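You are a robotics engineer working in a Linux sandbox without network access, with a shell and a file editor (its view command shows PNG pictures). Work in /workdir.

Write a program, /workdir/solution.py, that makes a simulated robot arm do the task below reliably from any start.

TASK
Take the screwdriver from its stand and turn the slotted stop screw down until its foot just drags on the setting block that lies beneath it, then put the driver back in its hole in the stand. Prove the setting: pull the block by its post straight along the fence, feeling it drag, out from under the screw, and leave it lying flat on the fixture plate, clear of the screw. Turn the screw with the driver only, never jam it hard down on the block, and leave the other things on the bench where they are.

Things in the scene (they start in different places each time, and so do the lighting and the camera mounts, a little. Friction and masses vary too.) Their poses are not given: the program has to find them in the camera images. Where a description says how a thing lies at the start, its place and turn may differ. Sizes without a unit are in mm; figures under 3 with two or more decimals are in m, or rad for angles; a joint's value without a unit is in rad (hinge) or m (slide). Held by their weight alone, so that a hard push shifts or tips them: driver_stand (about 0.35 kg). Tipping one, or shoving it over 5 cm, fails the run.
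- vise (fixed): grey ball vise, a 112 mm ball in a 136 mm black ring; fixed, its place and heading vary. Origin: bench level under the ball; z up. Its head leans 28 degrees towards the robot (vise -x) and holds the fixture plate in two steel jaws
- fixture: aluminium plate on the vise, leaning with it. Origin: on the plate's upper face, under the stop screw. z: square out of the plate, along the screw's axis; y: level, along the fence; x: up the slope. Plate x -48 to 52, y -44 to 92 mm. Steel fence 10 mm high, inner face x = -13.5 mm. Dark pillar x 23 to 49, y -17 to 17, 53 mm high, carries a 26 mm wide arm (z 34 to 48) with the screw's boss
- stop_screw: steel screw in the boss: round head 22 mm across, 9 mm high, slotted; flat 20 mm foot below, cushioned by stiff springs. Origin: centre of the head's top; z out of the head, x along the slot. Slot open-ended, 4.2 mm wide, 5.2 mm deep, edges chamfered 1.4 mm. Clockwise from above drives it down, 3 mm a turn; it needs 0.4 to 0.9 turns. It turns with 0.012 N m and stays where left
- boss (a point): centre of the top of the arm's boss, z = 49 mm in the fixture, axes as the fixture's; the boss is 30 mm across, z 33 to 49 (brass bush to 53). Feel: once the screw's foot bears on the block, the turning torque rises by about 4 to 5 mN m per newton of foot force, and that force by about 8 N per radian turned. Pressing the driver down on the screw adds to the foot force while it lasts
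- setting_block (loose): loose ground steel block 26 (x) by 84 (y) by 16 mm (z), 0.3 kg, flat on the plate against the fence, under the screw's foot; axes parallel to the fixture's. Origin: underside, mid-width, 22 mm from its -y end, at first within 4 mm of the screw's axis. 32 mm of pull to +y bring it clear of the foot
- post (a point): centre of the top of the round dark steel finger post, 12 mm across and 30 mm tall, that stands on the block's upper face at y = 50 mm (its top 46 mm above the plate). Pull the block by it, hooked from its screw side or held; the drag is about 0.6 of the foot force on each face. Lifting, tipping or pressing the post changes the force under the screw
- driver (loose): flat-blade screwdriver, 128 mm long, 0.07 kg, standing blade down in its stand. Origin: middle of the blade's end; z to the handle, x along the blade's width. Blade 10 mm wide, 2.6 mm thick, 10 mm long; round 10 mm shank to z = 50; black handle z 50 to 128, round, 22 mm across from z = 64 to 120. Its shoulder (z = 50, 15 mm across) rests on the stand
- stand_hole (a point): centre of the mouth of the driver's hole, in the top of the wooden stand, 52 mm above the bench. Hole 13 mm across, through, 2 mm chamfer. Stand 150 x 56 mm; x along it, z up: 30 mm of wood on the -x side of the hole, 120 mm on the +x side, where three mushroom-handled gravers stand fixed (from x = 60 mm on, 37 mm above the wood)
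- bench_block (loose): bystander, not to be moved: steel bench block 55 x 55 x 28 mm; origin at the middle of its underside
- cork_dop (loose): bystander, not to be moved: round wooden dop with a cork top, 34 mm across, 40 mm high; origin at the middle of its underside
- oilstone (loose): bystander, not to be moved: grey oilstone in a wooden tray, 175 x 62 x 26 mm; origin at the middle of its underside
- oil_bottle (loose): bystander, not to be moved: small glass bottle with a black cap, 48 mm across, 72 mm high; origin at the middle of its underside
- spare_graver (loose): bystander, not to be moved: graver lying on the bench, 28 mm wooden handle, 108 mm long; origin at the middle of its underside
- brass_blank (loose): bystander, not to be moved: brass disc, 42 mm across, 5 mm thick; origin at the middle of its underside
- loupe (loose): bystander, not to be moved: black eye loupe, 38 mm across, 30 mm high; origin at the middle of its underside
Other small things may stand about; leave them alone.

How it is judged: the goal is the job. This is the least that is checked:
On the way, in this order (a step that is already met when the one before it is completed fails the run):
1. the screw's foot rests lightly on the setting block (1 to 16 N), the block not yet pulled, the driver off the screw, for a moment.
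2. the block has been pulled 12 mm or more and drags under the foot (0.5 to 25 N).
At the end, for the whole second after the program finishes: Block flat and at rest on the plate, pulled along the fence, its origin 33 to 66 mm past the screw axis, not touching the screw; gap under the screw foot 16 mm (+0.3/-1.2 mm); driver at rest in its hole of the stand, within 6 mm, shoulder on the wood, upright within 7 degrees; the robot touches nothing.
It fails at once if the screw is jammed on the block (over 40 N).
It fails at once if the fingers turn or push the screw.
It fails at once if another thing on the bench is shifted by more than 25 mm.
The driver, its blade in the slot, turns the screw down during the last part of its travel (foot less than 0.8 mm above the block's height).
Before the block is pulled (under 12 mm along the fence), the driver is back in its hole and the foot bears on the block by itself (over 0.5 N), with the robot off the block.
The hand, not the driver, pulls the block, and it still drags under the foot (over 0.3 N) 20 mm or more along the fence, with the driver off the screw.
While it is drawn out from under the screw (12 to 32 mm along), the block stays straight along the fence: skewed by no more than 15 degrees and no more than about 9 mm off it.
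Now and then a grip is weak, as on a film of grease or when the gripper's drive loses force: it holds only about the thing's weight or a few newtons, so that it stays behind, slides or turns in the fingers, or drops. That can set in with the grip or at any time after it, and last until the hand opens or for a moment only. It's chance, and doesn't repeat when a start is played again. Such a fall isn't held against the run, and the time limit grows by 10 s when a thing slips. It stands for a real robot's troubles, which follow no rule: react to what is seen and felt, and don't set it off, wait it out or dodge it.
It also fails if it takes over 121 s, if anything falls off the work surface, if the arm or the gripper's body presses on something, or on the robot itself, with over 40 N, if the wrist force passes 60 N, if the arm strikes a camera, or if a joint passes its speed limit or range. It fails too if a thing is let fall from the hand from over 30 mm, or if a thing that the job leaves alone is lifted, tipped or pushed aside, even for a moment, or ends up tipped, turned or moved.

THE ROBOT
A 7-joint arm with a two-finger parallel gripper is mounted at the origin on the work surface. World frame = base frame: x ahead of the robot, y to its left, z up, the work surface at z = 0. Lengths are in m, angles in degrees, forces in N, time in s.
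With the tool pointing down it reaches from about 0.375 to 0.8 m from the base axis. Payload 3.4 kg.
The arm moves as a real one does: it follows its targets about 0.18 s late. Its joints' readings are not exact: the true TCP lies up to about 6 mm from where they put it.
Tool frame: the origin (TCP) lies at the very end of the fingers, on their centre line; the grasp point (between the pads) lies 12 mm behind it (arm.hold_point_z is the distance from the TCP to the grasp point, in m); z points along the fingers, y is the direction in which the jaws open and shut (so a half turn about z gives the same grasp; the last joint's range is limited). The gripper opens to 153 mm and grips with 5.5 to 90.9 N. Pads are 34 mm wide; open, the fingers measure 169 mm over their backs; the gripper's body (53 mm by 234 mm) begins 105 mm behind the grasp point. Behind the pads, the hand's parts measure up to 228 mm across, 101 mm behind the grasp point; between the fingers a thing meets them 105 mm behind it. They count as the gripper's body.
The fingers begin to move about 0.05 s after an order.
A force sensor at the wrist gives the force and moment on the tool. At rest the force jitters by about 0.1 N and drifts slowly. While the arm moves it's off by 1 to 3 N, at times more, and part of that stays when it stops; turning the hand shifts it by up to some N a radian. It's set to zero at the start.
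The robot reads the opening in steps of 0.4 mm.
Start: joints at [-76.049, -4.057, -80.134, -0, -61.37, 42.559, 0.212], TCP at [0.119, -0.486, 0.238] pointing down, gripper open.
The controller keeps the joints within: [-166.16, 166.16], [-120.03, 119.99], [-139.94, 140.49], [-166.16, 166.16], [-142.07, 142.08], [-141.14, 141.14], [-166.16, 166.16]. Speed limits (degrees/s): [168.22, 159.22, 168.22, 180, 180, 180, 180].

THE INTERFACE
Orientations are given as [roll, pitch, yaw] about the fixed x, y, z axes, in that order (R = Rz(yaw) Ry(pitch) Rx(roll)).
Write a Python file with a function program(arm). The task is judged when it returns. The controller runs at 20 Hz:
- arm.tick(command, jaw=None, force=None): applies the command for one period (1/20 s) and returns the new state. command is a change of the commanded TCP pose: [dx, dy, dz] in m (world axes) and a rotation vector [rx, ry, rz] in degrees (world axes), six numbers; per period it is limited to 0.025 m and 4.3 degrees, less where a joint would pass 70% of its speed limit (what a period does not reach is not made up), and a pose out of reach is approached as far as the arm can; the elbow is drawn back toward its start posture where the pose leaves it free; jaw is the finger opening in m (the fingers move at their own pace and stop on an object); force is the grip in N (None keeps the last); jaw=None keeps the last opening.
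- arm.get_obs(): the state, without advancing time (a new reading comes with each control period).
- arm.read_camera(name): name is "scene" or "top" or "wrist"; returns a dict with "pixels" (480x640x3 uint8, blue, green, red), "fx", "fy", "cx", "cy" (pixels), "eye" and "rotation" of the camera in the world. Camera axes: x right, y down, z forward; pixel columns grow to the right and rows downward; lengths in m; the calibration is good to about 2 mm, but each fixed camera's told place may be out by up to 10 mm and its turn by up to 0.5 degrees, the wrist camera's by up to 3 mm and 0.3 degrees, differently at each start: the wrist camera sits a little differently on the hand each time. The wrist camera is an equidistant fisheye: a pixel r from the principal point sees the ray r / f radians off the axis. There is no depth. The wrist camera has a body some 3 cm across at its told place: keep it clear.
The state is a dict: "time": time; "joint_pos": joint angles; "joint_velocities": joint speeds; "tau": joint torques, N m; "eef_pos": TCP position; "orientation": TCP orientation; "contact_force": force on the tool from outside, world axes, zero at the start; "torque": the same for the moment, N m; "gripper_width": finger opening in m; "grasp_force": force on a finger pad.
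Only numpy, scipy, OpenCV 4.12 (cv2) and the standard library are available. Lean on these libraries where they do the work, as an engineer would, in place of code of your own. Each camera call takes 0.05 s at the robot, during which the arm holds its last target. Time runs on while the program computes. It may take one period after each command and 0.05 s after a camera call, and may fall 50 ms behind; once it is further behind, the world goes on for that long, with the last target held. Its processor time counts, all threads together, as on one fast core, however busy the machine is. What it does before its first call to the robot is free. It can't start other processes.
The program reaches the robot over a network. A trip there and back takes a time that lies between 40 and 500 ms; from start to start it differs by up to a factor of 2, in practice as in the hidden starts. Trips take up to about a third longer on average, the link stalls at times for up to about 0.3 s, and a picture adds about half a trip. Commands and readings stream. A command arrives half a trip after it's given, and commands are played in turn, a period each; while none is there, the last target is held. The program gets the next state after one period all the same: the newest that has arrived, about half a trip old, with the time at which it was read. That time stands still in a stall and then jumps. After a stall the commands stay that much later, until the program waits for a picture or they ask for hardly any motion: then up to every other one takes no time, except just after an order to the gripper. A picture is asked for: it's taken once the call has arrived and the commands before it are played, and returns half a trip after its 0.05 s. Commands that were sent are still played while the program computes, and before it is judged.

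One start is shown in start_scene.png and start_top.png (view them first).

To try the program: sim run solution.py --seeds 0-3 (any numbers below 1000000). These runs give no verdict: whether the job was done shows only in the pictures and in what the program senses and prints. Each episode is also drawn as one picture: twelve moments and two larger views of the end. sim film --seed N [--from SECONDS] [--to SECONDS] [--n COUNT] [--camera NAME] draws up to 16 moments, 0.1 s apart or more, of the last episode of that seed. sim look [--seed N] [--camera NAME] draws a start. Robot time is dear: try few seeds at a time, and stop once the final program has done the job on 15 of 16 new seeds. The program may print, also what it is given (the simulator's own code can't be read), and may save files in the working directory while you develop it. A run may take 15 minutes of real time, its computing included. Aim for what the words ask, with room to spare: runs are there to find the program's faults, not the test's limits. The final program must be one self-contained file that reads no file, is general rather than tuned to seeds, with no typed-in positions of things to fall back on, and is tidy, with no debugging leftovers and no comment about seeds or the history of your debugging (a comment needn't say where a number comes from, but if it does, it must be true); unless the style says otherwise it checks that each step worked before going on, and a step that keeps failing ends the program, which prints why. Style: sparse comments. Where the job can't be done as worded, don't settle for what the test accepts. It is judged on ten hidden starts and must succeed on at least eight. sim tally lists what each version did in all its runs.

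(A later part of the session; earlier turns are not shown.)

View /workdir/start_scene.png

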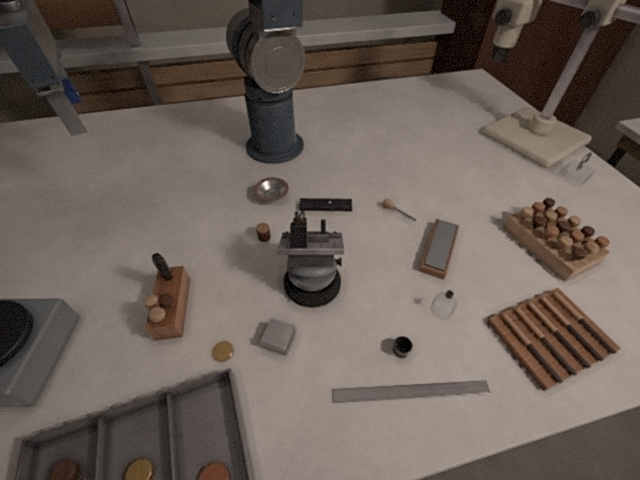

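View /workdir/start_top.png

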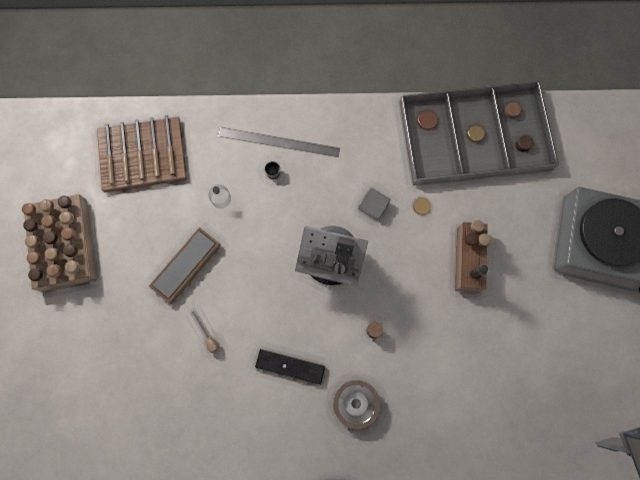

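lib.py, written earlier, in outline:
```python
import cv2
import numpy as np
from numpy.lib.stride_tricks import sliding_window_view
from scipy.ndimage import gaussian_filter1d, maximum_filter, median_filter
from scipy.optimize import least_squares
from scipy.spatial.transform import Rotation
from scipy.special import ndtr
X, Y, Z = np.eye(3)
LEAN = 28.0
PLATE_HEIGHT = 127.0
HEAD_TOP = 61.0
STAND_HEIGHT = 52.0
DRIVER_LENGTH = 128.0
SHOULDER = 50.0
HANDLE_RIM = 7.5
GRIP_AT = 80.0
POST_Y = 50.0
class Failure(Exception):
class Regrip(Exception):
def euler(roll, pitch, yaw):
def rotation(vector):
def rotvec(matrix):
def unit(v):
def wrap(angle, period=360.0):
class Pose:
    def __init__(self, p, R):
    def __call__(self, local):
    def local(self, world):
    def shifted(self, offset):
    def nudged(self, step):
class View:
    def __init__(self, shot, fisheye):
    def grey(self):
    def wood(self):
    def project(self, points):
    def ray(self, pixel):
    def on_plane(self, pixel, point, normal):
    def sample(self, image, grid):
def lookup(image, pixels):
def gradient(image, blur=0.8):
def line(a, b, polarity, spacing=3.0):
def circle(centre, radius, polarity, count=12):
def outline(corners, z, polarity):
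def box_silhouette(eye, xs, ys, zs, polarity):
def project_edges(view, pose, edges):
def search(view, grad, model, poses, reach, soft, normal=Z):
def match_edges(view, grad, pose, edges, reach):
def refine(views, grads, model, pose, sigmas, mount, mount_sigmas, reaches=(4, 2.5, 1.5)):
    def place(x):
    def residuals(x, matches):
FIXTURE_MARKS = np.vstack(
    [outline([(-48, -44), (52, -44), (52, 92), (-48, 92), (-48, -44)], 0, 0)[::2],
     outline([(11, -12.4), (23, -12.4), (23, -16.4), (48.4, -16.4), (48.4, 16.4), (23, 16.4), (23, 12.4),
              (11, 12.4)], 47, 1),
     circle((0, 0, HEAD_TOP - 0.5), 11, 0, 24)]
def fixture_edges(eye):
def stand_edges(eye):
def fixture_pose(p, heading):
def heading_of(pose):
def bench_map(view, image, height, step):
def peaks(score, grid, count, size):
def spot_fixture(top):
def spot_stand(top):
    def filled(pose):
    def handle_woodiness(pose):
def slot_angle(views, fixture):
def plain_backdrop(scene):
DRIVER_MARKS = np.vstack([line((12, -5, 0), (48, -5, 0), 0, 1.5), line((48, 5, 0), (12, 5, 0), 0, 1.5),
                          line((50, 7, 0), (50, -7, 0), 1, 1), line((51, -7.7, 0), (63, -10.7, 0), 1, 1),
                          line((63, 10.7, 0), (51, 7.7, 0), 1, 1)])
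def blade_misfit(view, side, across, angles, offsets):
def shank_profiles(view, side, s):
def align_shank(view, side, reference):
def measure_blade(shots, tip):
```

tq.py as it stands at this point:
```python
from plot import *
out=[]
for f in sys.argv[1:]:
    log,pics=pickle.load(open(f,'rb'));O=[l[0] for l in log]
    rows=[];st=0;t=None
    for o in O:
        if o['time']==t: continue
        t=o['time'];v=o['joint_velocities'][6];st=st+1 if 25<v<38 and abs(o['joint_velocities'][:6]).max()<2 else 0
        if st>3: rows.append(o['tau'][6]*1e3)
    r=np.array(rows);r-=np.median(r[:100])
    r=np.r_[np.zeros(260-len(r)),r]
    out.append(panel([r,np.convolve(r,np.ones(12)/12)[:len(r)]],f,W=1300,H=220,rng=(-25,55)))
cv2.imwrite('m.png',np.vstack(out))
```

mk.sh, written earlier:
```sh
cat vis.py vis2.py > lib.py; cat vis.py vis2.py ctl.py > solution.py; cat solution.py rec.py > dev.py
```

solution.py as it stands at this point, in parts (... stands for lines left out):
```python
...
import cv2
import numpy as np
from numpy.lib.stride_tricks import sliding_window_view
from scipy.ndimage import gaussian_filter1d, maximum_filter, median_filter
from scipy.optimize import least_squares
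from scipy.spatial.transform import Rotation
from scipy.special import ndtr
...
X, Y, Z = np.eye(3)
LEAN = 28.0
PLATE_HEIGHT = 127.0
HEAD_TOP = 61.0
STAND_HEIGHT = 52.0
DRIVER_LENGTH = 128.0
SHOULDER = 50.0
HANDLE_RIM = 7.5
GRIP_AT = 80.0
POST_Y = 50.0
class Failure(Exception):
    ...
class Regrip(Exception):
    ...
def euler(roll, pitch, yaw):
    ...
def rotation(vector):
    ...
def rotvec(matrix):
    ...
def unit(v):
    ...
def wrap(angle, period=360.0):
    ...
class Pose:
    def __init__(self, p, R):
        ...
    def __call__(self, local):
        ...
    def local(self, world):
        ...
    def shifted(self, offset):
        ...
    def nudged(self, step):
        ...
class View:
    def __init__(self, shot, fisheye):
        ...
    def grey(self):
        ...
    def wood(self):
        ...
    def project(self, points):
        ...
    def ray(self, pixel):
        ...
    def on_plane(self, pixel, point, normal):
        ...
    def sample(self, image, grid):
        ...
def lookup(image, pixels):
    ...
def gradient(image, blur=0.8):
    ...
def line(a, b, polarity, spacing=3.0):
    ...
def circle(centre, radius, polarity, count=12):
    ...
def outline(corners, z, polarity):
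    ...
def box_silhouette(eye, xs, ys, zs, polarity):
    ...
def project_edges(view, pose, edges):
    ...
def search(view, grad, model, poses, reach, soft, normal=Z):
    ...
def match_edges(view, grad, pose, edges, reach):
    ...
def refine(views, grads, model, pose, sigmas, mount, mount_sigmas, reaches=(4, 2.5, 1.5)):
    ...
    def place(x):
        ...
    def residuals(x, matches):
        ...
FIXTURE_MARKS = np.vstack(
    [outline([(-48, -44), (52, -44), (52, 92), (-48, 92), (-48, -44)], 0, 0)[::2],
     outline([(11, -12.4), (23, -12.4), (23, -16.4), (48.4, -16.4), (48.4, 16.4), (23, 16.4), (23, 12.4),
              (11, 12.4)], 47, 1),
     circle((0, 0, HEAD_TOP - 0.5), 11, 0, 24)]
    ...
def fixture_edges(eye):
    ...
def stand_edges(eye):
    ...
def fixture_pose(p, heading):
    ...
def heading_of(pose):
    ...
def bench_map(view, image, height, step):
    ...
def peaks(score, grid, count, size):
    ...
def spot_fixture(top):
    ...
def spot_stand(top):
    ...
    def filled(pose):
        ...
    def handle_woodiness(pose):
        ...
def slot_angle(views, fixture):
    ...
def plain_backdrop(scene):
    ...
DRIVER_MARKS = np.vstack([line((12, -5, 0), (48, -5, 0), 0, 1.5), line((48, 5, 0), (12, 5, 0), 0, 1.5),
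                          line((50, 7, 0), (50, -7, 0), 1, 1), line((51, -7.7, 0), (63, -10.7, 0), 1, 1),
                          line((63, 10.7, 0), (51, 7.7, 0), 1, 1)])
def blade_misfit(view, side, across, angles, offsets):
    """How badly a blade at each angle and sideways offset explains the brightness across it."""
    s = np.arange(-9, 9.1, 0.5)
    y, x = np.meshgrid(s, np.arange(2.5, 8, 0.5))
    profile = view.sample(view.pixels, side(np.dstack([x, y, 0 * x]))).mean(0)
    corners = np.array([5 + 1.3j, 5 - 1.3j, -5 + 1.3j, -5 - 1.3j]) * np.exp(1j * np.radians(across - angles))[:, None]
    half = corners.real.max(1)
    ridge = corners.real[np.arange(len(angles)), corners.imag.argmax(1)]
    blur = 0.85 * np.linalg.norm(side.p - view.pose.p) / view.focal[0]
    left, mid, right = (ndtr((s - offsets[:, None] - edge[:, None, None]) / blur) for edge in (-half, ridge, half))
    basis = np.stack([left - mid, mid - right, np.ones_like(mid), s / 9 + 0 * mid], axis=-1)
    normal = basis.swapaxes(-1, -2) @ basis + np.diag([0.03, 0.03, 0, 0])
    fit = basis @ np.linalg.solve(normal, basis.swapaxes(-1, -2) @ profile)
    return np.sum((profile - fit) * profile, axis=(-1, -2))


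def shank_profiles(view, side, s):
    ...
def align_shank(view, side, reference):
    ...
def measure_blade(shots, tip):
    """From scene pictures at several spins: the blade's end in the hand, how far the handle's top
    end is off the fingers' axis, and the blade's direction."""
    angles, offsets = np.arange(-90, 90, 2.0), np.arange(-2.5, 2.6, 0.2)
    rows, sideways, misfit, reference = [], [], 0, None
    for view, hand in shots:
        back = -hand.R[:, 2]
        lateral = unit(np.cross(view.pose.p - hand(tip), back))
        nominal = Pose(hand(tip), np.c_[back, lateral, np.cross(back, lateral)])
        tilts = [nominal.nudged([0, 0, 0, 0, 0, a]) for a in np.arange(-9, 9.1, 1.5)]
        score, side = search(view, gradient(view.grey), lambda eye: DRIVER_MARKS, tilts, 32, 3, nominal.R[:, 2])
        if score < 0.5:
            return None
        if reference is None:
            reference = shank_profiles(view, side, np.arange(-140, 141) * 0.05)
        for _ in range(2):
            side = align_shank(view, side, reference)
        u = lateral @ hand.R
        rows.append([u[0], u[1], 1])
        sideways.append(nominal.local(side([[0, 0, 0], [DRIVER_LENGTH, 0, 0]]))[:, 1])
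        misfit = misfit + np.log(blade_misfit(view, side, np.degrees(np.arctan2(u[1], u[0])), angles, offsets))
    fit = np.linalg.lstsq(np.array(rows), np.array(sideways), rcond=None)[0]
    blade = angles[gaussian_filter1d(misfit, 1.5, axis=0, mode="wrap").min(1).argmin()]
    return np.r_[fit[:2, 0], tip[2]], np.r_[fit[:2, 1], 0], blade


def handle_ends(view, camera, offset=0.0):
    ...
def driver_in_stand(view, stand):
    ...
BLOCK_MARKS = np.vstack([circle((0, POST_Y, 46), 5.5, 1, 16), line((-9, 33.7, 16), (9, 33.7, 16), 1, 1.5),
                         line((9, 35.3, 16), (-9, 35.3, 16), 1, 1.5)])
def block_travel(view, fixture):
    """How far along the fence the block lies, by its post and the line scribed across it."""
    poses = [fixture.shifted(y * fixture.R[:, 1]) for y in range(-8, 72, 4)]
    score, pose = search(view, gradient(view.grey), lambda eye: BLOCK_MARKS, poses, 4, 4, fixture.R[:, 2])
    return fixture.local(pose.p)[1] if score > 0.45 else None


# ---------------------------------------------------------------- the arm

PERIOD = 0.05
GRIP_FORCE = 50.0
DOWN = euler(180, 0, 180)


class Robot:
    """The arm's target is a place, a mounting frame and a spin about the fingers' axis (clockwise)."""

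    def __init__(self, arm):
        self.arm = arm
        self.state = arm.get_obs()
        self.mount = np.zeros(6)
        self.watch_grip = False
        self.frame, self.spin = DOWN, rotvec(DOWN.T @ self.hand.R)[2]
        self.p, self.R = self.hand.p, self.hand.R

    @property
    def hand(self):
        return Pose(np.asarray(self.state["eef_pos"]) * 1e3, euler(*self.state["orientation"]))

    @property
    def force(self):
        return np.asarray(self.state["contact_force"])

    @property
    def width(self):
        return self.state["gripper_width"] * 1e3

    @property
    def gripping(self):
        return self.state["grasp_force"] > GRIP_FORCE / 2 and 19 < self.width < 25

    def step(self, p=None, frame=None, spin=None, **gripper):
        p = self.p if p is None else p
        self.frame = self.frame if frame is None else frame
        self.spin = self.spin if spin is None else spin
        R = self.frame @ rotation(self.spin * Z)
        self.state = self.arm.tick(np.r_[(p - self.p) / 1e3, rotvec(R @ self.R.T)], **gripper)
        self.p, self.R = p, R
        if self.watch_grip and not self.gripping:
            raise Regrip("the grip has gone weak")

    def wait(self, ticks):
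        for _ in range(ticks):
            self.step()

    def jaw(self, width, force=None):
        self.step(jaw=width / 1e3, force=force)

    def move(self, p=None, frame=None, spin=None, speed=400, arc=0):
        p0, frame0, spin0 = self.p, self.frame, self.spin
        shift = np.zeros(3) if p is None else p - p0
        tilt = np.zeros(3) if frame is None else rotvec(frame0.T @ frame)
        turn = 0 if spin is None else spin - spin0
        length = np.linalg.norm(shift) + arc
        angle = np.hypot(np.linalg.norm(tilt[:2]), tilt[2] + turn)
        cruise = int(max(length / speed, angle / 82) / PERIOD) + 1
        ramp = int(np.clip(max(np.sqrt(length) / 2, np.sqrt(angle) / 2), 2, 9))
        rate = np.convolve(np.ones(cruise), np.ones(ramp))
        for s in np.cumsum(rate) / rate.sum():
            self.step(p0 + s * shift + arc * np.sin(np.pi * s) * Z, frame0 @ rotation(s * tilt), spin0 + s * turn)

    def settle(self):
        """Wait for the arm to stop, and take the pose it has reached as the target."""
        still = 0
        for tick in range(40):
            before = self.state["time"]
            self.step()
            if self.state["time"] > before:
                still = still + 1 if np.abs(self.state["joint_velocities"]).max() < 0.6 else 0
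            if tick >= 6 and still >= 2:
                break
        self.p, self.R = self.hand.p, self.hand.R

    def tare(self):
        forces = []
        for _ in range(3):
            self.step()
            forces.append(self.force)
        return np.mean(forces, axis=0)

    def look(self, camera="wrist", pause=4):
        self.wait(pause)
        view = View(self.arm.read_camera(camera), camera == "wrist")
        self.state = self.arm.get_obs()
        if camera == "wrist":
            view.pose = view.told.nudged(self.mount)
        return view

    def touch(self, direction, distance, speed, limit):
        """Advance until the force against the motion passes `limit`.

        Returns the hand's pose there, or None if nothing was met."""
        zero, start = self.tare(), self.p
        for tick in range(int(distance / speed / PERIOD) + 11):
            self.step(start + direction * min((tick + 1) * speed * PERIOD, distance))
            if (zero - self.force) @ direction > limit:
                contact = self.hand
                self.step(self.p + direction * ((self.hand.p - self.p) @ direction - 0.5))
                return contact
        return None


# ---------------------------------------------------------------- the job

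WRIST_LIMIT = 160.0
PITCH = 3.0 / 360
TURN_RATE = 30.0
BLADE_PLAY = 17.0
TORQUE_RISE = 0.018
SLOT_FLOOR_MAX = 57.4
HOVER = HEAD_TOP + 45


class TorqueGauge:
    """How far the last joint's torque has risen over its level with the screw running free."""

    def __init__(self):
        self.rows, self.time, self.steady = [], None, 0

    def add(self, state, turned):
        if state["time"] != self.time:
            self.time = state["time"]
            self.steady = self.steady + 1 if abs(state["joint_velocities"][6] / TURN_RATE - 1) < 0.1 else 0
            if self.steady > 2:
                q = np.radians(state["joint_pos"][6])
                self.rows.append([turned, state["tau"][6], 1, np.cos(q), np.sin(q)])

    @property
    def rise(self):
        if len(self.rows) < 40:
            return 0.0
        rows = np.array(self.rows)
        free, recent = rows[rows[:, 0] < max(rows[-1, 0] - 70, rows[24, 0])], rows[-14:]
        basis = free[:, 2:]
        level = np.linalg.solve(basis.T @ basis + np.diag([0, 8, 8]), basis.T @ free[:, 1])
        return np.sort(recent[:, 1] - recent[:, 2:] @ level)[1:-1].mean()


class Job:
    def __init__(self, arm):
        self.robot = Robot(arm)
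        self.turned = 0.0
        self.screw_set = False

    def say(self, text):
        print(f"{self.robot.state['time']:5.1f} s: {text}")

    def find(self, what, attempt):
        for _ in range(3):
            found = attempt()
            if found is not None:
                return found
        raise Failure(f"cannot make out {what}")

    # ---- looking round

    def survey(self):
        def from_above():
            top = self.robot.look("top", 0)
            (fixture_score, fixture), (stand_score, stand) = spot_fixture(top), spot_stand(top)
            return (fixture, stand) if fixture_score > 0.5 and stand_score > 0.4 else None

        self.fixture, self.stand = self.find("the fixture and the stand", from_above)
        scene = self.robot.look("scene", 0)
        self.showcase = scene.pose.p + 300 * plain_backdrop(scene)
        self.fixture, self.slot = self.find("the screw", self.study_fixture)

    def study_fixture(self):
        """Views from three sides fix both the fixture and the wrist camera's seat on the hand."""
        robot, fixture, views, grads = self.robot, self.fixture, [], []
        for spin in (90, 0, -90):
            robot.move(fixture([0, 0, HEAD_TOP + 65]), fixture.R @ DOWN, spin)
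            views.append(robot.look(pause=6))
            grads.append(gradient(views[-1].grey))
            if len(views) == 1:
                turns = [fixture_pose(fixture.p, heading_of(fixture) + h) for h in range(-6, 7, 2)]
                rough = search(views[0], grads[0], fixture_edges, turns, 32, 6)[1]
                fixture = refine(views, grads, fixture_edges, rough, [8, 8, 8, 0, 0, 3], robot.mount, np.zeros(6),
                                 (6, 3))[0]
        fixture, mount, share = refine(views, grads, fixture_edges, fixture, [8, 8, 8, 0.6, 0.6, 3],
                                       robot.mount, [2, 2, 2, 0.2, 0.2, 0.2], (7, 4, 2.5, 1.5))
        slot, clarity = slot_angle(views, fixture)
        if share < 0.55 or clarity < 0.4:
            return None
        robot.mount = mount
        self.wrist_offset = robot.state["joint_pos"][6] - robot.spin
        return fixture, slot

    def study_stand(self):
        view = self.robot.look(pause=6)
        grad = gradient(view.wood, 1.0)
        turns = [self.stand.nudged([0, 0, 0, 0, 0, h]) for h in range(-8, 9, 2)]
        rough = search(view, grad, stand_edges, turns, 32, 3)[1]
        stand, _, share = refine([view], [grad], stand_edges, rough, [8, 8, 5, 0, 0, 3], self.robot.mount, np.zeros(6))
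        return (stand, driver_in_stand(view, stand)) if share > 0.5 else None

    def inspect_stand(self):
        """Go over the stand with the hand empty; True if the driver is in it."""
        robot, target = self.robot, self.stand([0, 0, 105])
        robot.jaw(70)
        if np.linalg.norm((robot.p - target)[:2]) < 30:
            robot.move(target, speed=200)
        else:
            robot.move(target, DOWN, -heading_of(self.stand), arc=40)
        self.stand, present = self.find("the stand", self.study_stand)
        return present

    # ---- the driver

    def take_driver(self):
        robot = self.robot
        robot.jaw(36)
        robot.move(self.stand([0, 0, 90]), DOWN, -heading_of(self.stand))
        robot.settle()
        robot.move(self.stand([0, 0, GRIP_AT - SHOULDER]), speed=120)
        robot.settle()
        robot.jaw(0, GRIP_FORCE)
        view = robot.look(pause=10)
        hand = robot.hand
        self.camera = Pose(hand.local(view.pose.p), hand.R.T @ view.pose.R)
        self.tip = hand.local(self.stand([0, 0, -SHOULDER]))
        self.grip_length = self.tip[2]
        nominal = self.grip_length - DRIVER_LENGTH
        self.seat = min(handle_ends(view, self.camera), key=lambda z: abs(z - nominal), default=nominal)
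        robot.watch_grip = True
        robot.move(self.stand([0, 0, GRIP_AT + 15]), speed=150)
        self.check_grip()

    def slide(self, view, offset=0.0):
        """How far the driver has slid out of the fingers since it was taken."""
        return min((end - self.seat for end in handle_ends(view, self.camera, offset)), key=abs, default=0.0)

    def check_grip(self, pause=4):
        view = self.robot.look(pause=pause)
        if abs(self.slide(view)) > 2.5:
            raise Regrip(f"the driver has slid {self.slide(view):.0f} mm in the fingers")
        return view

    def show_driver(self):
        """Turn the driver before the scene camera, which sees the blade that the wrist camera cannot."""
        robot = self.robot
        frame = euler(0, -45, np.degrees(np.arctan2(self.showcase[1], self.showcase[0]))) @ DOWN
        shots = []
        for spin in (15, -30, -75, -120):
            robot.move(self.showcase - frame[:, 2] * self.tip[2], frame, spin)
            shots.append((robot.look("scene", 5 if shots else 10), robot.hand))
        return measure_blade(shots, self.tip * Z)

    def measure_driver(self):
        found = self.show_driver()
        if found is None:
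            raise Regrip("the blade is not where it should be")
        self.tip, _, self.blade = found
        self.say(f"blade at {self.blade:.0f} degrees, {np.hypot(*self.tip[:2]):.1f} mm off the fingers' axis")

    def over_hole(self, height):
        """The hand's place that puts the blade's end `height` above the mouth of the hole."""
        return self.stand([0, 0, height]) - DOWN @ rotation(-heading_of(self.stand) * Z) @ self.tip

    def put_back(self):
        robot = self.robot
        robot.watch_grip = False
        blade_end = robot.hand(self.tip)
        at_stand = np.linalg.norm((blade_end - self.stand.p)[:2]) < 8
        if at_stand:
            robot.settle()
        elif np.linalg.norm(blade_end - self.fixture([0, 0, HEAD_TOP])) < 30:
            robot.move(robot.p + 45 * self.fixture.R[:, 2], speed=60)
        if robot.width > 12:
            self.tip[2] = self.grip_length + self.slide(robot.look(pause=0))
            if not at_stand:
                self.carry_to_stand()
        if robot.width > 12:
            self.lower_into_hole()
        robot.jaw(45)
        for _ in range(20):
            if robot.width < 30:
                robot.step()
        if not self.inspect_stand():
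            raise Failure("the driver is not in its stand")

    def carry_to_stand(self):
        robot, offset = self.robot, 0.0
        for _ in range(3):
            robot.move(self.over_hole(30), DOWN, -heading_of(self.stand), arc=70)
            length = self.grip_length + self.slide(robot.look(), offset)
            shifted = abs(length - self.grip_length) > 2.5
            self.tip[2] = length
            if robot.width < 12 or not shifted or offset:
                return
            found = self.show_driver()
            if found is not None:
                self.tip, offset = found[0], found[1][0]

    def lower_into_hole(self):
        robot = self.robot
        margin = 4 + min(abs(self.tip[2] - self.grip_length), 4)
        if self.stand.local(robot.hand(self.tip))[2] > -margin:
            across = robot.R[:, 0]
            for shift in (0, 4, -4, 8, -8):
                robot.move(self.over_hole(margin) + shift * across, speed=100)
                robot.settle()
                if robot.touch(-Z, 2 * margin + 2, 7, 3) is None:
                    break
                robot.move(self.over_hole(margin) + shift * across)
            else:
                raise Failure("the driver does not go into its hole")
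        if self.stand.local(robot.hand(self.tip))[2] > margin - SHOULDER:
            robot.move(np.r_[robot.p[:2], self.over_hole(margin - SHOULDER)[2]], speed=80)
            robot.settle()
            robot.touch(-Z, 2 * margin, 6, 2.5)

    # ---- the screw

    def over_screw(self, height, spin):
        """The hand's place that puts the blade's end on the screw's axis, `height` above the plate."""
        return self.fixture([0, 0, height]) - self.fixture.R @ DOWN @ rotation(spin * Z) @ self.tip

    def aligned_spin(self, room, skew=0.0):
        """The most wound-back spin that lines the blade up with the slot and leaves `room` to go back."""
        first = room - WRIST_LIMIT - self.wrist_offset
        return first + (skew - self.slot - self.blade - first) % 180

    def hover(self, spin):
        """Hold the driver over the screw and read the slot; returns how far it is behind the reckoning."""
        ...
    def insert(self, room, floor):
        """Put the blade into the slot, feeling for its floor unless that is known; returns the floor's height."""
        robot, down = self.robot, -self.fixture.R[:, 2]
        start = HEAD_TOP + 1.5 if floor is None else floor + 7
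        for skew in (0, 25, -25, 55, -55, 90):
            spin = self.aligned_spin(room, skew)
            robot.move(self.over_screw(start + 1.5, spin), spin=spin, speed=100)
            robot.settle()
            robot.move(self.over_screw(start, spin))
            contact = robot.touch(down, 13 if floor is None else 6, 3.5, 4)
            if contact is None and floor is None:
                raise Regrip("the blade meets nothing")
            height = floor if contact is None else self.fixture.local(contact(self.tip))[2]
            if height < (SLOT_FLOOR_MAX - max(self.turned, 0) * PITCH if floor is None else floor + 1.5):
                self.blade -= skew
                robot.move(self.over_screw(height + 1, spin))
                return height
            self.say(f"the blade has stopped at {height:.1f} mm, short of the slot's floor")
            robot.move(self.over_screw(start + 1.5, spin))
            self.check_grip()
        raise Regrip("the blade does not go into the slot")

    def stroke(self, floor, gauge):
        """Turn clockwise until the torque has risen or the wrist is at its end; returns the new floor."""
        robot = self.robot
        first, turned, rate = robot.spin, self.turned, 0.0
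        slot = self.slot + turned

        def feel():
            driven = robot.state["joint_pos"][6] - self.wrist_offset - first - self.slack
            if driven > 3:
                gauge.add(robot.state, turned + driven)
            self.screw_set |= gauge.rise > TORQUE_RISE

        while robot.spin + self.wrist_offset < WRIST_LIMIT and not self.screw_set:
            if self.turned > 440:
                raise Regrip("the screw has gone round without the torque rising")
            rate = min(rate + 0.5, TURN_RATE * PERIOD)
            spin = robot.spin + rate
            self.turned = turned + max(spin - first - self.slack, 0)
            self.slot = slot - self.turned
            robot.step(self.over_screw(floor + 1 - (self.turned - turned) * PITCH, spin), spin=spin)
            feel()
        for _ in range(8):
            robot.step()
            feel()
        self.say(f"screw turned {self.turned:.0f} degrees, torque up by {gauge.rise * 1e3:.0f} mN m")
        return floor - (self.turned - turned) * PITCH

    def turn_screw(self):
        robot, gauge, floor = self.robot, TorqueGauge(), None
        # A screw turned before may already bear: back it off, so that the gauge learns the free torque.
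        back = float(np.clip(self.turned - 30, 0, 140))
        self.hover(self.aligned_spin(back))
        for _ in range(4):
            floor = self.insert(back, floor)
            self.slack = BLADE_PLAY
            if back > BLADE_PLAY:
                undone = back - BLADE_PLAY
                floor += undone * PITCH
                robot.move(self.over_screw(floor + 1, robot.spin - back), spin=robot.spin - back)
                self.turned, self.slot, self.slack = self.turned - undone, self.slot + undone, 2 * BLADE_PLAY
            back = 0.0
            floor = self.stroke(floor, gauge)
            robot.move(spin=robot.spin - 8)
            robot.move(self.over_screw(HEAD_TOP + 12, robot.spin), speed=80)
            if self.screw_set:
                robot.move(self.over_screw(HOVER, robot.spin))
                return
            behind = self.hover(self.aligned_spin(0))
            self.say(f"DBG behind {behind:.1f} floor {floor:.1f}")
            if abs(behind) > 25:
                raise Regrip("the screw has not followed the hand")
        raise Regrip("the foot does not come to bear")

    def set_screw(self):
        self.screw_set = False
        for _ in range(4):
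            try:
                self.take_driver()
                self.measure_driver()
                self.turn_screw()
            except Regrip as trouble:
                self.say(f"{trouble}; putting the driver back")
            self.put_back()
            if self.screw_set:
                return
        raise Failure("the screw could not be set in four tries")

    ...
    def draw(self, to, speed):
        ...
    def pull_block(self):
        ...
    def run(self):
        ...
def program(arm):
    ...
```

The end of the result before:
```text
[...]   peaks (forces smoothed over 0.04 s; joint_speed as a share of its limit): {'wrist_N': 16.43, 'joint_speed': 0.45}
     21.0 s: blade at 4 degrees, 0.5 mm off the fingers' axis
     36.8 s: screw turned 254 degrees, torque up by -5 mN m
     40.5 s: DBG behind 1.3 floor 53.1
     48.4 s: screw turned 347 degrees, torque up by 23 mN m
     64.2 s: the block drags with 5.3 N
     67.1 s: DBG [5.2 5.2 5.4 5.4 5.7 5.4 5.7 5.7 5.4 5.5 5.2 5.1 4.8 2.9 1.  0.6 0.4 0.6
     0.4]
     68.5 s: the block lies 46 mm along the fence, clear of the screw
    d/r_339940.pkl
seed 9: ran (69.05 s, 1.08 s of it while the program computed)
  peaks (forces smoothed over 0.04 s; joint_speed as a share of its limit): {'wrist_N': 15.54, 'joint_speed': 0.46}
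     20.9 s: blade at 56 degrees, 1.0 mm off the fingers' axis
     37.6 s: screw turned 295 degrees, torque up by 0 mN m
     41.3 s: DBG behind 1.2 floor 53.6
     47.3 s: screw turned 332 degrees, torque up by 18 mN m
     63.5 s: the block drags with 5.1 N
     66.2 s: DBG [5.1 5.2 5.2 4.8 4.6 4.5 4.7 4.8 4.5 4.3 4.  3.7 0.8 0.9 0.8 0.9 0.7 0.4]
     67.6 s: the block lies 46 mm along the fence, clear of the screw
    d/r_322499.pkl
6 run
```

```bash
cd /workdir; cat > tb.py <<'E'
import lib,pickle,sys
from lib import *
np.set_printoptions(precision=2,suppress=True,linewidth=200)
out=[];DBG=[];bm=lib.blade_misfit
def spy(v,side,a,an,of):
    m=bm(v,side,a,an,of);DBG.append((v,side,np.log(m),a));return m
lib.blade_misfit=spy
for f in sys.argv[1:]:
    log,pics=pickle.load(open(f,'rb'));DBG.clear()
    r=measure_blade([(View(c,False),Pose(o['eef_pos']*1e3,euler(*o['orientation']))) for n,c,o,_ in [p for p in pics if p[0]=='scene'][1:5]],np.array([0,0,80.]));print(f,r,[round(wrap(d[3]-90-r[2],180)) for d in DBG])
    row=[];cm=lambda m:cv2.applyColorMap(cv2.resize(((m-m.min())*60).clip(0,255).astype(np.uint8),(100,220),interpolation=0),2)
    for v,side,m,a in DBG:
        y,x=np.meshgrid(np.arange(-10,10,.1),np.arange(18,-4,-.1));I=cv2.convertScaleAbs(v.sample(v.pixels,side(np.dstack([x,y,0*x]))),alpha=1.6)
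        for k in (50,100,150):I[::4,k]=(0,0,255)
        I[[80,180],::4]=(0,0,255)
        row+=[I,cm(m)]
    out.append(np.hstack(row+[cm(sum(d[2] for d in DBG)/2)]))
cv2.imwrite('m.png',np.vstack(out))
E
python3 tb.py d/r_{320482,310004,345587,304725,339940,322499}.pkl; python3 tq.py d/r_{320482,310004,345587,304725,339940,322499}.pkl; mv m.png m2.png;  python3 tb.py d/r_{320482,310004,345587,304725,339940,322499}.pkl >/dev/null
```

View /workdir/m.png

View /workdir/m2.png

```text
d/r_320482.pkl (array([-0.07,  0.07, 80.  ]), array([ 0.87, -0.25,  0.  ]), np.float64(50.0)) [-51, -6, 39, 84]
d/r_310004.pkl (array([ 0.54,  0.06, 80.  ]), array([ 1.04, -0.06,  0.  ]), np.float64(18.0)) [-60, -15, 30, 75]
d/r_345587.pkl (array([-0.35,  0.3 , 80.  ]), array([-0.34, -0.04,  0.  ]), np.float64(52.0)) [-52, -7, 38, 83]
d/r_304725.pkl (array([-1.29, -0.06, 80.  ]), array([-0.58,  0.08,  0.  ]), np.float64(-42.0)) [42, 87, -48, -3]
d/r_339940.pkl (array([-0.35, -0.31, 80.  ]), array([0.13, 0.6 , 0.  ]), np.float64(4.0)) [-49, -4, 41, 86]
d/r_322499.pkl (array([-1.01, -0.07, 80.  ]), array([-0.19, -0.05,  0.  ]), np.float64(54.0)) [-53, -9, 36, 81]
Traceback (most recent call last):
  File "/workdir/tq.py", line 11, in <module>
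    r=np.r_[np.zeros(260-len(r)),r]
            ~~~~~~~~^^^^^^^^^^^^
ValueError: negative dimensions are not allowed
```

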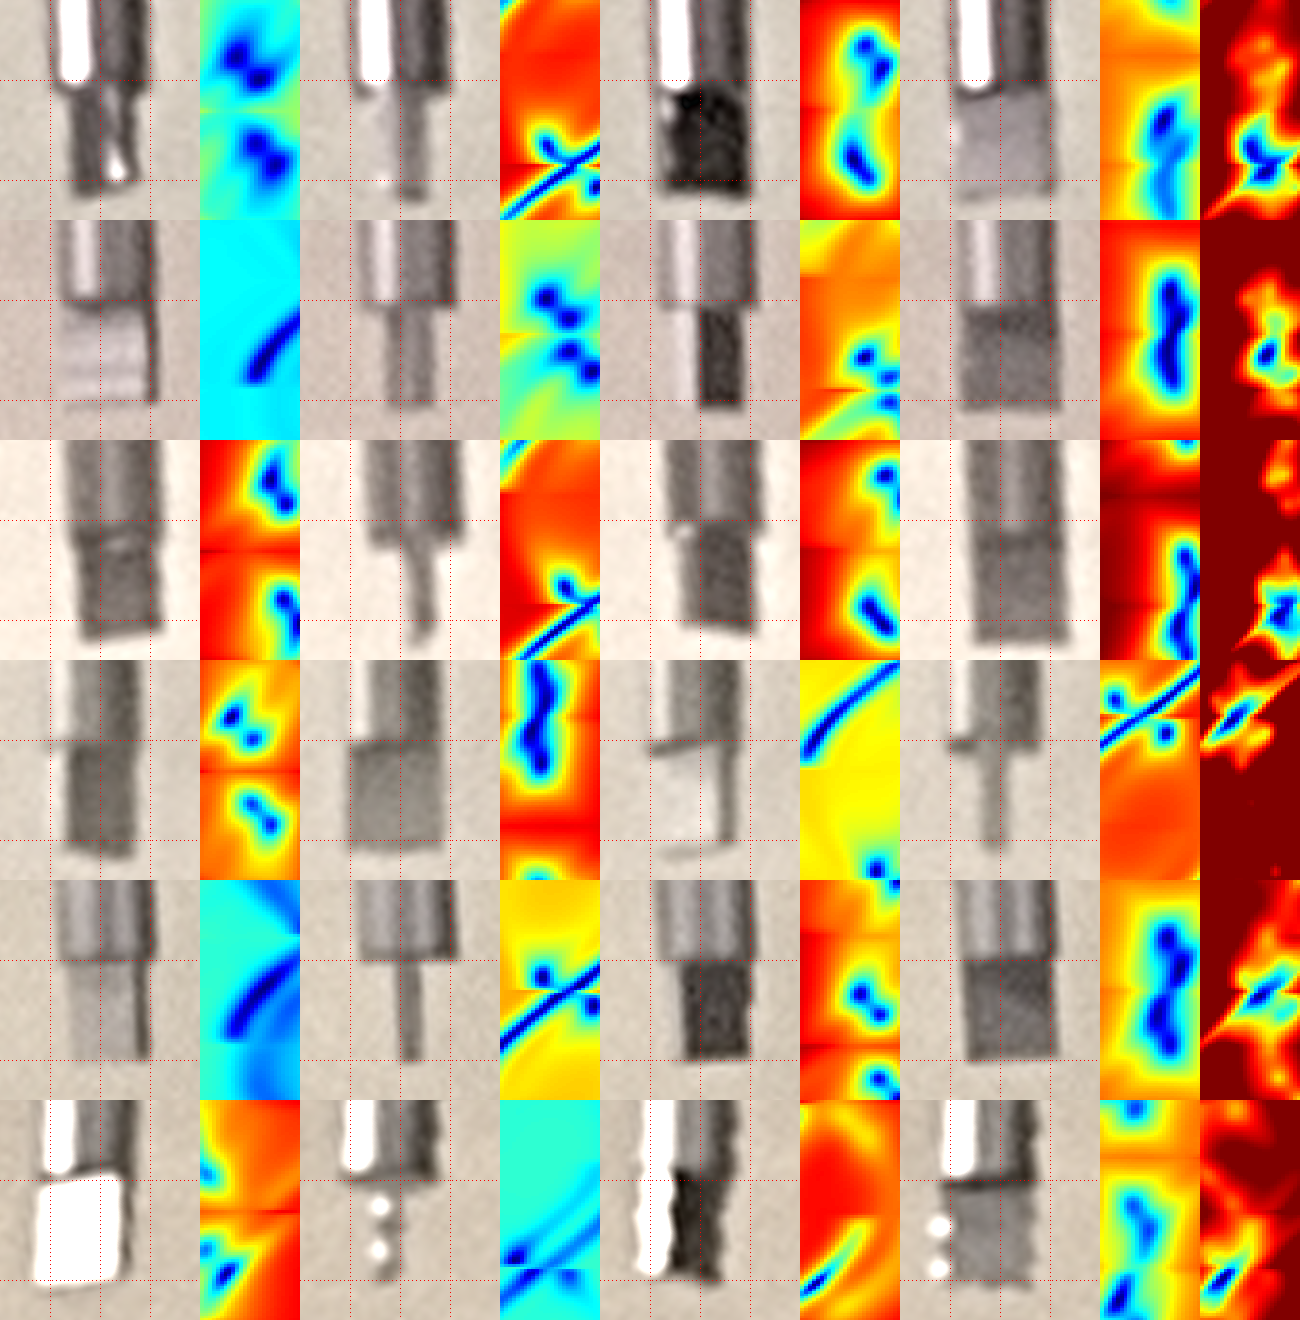

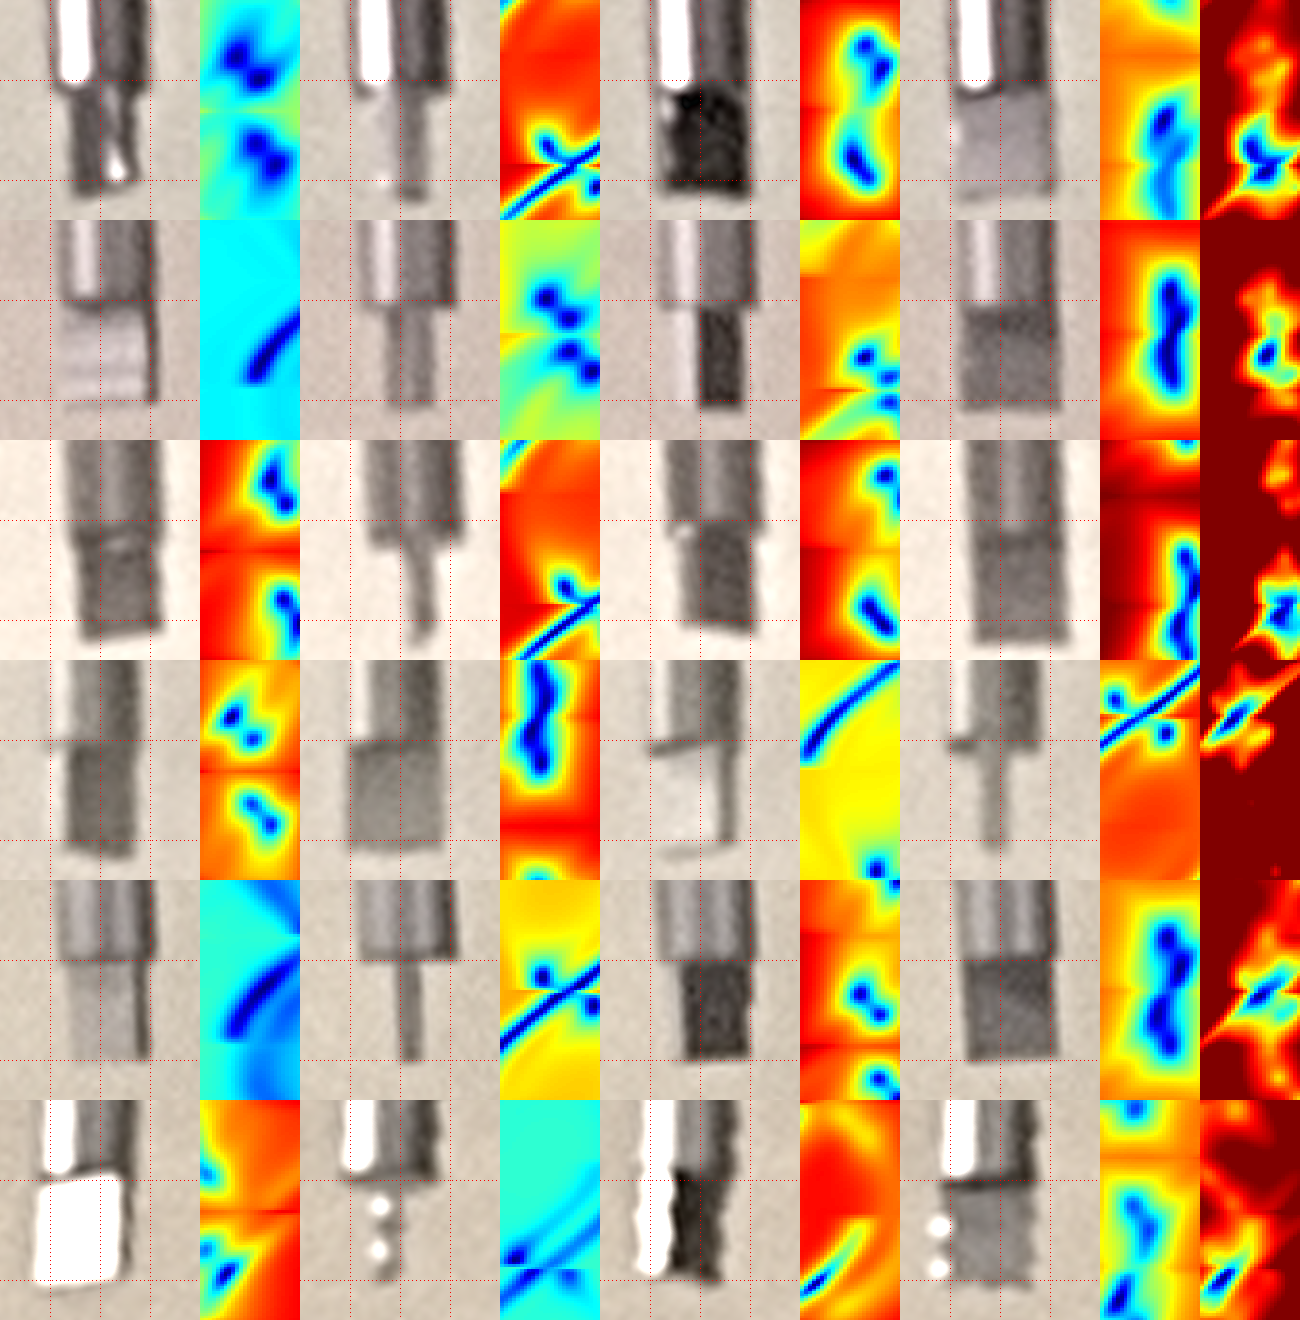

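```bash
cd /workdir; cat > tm.py <<'E'
from solution import *
import pickle,sys
for f in sys.argv[1:]:
    log,pics=pickle.load(open(f,'rb'));g=TorqueGauge();R=[];tot=0;q0=None;n=0;last=0
    for o,c,k in log:
        sp=np.linalg.norm(c[3:]);on=abs(sp-1.5)<1e-3 and np.linalg.norm(c[:3])<2e-4
        n=8 if on else n-1
        if n<=0:
            if q0 is not None: tot+=last;q0=None
            continue
        if q0 is None:q0=o['joint_pos'][6]
        last=o['joint_pos'][6]-q0-17
        if last>3:g.add(o,tot+last);R.append((tot+last,g.rise*1e3))
    R=np.array(R)
    if len(R):
        e=R[-1,0];a=R[R[:,0]<e-85,1];print(f,'end',round(e),'free max %.1f min %.1f'%(a.max(),a.min()),'rise at -60,-45,-30,-15,0:',np.interp(e+np.array([-60,-45,-30,-15,0]),R[:,0],R[:,1]).round())
E
python3 tm.py d/r_{321409,335024,320482,310004,345587,304725,339940,322499}.pkl
```

```text
d/r_321409.pkl end 190 free max 6.9 min -3.5 rise at -60,-45,-30,-15,0: [ 5.  3.  5.  3. 12.]
d/r_335024.pkl end 309 free max 4.8 min -3.4 rise at -60,-45,-30,-15,0: [-4.  1.  5.  9. 20.]
d/r_320482.pkl end 336 free max 9.6 min -3.8 rise at -60,-45,-30,-15,0: [-2.  5. 13. 16. 23.]
d/r_310004.pkl end 205 free max 6.8 min 0.0 rise at -60,-45,-30,-15,0: [-1.  1.  8. 18. 24.]
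d/r_345587.pkl end 386 free max 3.1 min -7.3 rise at -60,-45,-30,-15,0: [-4.  8. 15. 15. 22.]
d/r_304725.pkl end 233 free max 5.2 min 0.0 rise at -60,-45,-30,-15,0: [12. 14. 17. 15. 30.]
d/r_339940.pkl end 347 free max 6.7 min -5.3 rise at -60,-45,-30,-15,0: [ 6.  5.  4. 14. 23.]
d/r_322499.pkl end 332 free max 7.5 min -5.0 rise at -60,-45,-30,-15,0: [ 6.  1.  2. 13. 18.]
```

```bash
cd /workdir; python3 - <<'E'
s=open('vis2.py').read()
s=s.replace("np.arange(-2.5, 2.6, 0.2)","np.arange(-3.2, 3.3, 0.2)").replace("s = np.arange(-9, 9.1, 0.5)","s = np.arange(-10, 10.1, 0.5)").replace("s / 9 + 0 * mid","s / 10 + 0 * mid")
open('vis2.py','w').write(s)
s=open('ctl.py').read()
def rep(a,b):
    global s
    assert s.count(a)==1,a
    s=s.replace(a,b)
rep("(15, -30, -75, -120)","(25, -5, -35, -65, -95, -125)")
rep("TORQUE_RISE = 0.018","TORQUE_RISE = 0.017")
a=s.index("    def over_hole");b=s.index("    # ---- the screw")
s=s[:a]+'''    def over_hole(self, height):
        """The place, frame and spin that hold the driver upright, its end `height` above the hole's mouth."""
        spin = -heading_of(self.stand)
        R = DOWN @ rotation(spin * Z) @ self.righting
        return self.stand([0, 0, height]) - R @ self.tip, R @ rotation(-spin * Z), spin

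    def update_length(self, offset=0.0):
        self.tip[2] = self.grip_length + self.slide(self.robot.look(pause=2), offset)

    def put_back(self):
        robot = self.robot
        robot.watch_grip = False
        blade_end = Pose(robot.p, robot.R)(self.tip)
        at_stand = np.linalg.norm((blade_end - self.stand.p)[:2]) < 5
        if at_stand:
            robot.settle()
        elif np.linalg.norm(blade_end - self.fixture([0, 0, HEAD_TOP])) < 30:
            robot.move(robot.p + 40 * self.fixture.R[:, 2], speed=80)
        self.update_length()
        if robot.holding and not at_stand:
            self.carry_to_stand()
        if robot.holding:
            self.lower_into_hole()
        robot.jaw(45)
        for _ in range(20):
            if robot.width < 30:
                robot.step()
        if not self.inspect_stand():
            raise Failure("the driver is not in its stand")

    def carry_to_stand(self):
        """A driver that has moved in the fingers is measured again before it is aimed at the hole."""
        known, offset = self.grip_length, 0.0
        for _ in range(3):
            found = self.show_driver() if abs(self.tip[2] - known) > SLIP else None
            if found is not None:
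                self.tip, top, _ = found
                offset = top[0]
                self.righting = rotation(np.degrees(np.cross(self.tip - top, Z) / DRIVER_LENGTH))
                self.update_length(offset)
            known = self.tip[2]
            self.robot.move(*self.over_hole(30), arc=70)
            self.update_length(offset)
            if not self.robot.holding or abs(self.tip[2] - known) <= SLIP:
                return

    def lower_into_hole(self):
        robot = self.robot
        margin = 4 + min(abs(self.tip[2] - self.grip_length), 4)
        if self.stand.local(robot.hand(self.tip))[2] > -margin:
            for shift in (0, 4, -4, 8, -8):
                place = self.over_hole(margin)[0] + shift * self.stand.R[:, 0]
                robot.move(place, speed=100)
                robot.settle()
                if robot.touch(-Z, 2 * margin + 2, 7, 3) is None:
                    break
                robot.move(robot.p + margin * Z)
            else:
                raise Failure("the driver does not go into its hole")
        if self.stand.local(robot.hand(self.tip))[2] > margin - SHOULDER:
            robot.move(np.r_[robot.p[:2], self.over_hole(margin - SHOULDER)[0][2]], speed=80)
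            robot.settle()
            robot.touch(-Z, 2 * margin, 6, 2.5)

'''+s[b:]
rep("    @property\n    def gripping","    @property\n    def holding(self):\n        return self.width > 12\n\n    @property\n    def gripping")
rep("abs(self.slide(view)) > 2.5","abs(self.slide(view)) > SLIP")
rep("HOVER = HEAD_TOP + 45\n","HOVER = HEAD_TOP + 45\nSLIP = 2.5\n")
rep("self.grip_length = self.tip[2]\n","self.grip_length, self.righting = self.tip[2], np.eye(3)\n")
rep("max(self.turned, 0) * PITCH if","self.turned * PITCH / 2 if")
rep("def stroke(self, floor, gauge):","def stroke(self, floor, slack, gauge):")
s=s.replace("first - self.slack","first - slack").replace("self.slack = BLADE_PLAY","slack = BLADE_PLAY").replace("self.slot, self.slack =","self.slot, slack =").replace("self.stroke(floor, gauge)","self.stroke(floor, slack, gauge)")
rep("if self.turned > 440:","if gauge.span > 440:")
rep("    @property\n    def rise","    @property\n    def span(self):\n        return self.rows[-1][0] - self.rows[0][0] if self.rows else 0.0\n\n    @property\n    def rise")
rep('''            if abs(behind) > 25:
                raise Regrip("the screw has not followed the hand")
''','''            if abs(behind) > 32:
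                raise Regrip("the screw has not followed the hand")
            self.blade -= behind
''')
rep('''            robot.move(self.over_screw(HEAD_TOP + 12, robot.spin), speed=80)
            if self.screw_set:
                robot.move(self.over_screw(HOVER, robot.spin))
                return
''','''            if self.screw_set:
                return
            robot.move(self.over_screw(HEAD_TOP + 12, robot.spin), speed=80)
''')
open('ctl.py','w').write(s)
E
sh mk.sh; cat > inj.py <<'E'


_inner = program
def program(arm):
    S = dict(n=0, grip=None, weak=False, done=False, turn=0, post=None)
    class A:
        hold_point_z = arm.hold_point_z
        def fix(self, o):
            o = dict(o)
            if S['weak'] and CASE in ('turn', 'carry'): o['grasp_force'] = 2.0
            if S['weak'] and CASE in ('grease',) or S['post'] is not None and S['n'] < S['post'] + 14 and CASE == 'blip': o['grasp_force'] = 50.0
            return o
        def get_obs(self): return self.fix(arm.get_obs())
        def read_camera(self, n): return arm.read_camera(n)
        def tick(self, c, jaw=None, force=None):
            S['n'] += 1
            if jaw == 0 and S['grip'] is None: S['grip'] = S['n']
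            if jaw: S['weak'] = False
            age = S['n'] - S['grip'] if S['grip'] else -1
            if abs(np.linalg.norm(c[3:]) - 1.5) < 1e-3: S['turn'] += 1
            if not S['done']:
                if CASE == 'lift' and age == 14: jaw = 0.023; S['done'] = True
                if CASE == 'turn' and S['turn'] == 125: S['weak'] = S['done'] = True
                if CASE == 'grease' and age == 5: force = 5.5; S['weak'] = S['done'] = True
                if CASE == 'blip' and age == 90: jaw = 0.0225; S['post'] = S['n']; S['done'] = True
            if CASE == 'lift' and age == 22: jaw = 0.0
            if CASE == 'blip' and age == 91: jaw = 0.0
            return self.fix(arm.tick(c, jaw=jaw, force=force))
    _inner(A())
E
cat > case.sh <<'E'
(cat solution.py; echo "CASE='$1'"; cat inj.py rec.py) > dev_$1.py; sim run dev_$1.py --seeds $2 | grep -v -e printed
E
sh case.sh lift 10; sh case.sh turn 8; sh case.sh blip 11
```

```text
seed 10: ran (82.21 s, 1.31 s of it while the program computed)
  peaks (forces smoothed over 0.04 s; joint_speed as a share of its limit): {'wrist_N': 19.59, 'joint_speed': 0.66}
     14.8 s: the grip has gone weak; putting the driver back
     31.0 s: blade at -2 degrees, 1.4 mm off the fingers' axis
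     46.4 s: screw turned 224 degrees, torque up by 4 mN m
     50.2 s: DBG behind -3.9 floor 53.6
     59.8 s: screw turned 367 degrees, torque up by 25 mN m
     76.2 s: the block drags with 5.9 N
     79.2 s: DBG [5.7 5.7 5.8 5.8 5.6 5.7 5.7 5.6 5.6 5.5 5.5 5.3 5.  4.9 4.1 0.5 0.3 0.7
     0.7 0.8]
     80.7 s: the block lies 46 mm along the fence, clear of the screw
    d/r_346783.pkl
seed 10 drawn, picture: /workdir/pics/film_50_10.png
1 run
seed 8: ran (106.95 s, 1.64 s of it while the program computed)
  peaks (forces smoothed over 0.04 s; joint_speed as a share of its limit): {'wrist_N': 16.88, 'joint_speed': 0.55}
     22.3 s: blade at 0 degrees, 0.4 mm off the fingers' axis
     35.0 s: the grip has gone weak; putting the driver back
     56.8 s: blade at 4 degrees, 0.3 mm off the fingers' axis
     74.9 s: screw turned 253 degrees, torque up by -3 mN m
     78.6 s: DBG behind 3.7 floor 53.3
     86.1 s: screw turned 333 degrees, torque up by 18 mN m
    101.2 s: the block drags with 4.6 N
    104.1 s: DBG [4.6 4.6 4.6 4.9 5.1 5.  4.9 4.4 4.9 4.6 4.2 3.8 3.6 1.1 0.8 1.  0.5 0.5
     0.5]
    105.5 s: the block lies 46 mm along the fence, clear of the screw
    d/r_339940.pkl
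seed 8 drawn, picture: /workdir/pics/film_51_8.png
1 run
seed 11: ran (79.17 s, 1.32 s of it while the program computed)
  peaks (forces smoothed over 0.04 s; joint_speed as a share of its limit): {'wrist_N': 48.21, 'joint_speed': 0.7}
     14.2 s: the grip has gone weak; putting the driver back
     33.0 s: blade at 52 degrees, 0.6 mm off the fingers' axis
     46.9 s: screw turned 173 degrees, torque up by -1 mN m
     50.5 s: DBG behind -0.8 floor 53.3
     58.9 s: screw turned 268 degrees, torque up by 21 mN m
     73.7 s: the block drags with 4.9 N
     76.4 s: DBG [4.6 4.6 4.7 4.7 4.7 4.6 4.3 4.2 3.9 3.7 3.5 2.7 0.7 0.6 1.1 1.  0.8 0.8]
     77.7 s: the block lies 46 mm along the fence, clear of the screw
    d/r_314381.pkl
seed 11 drawn, picture: /workdir/pics/film_52_11.png
1 run
```

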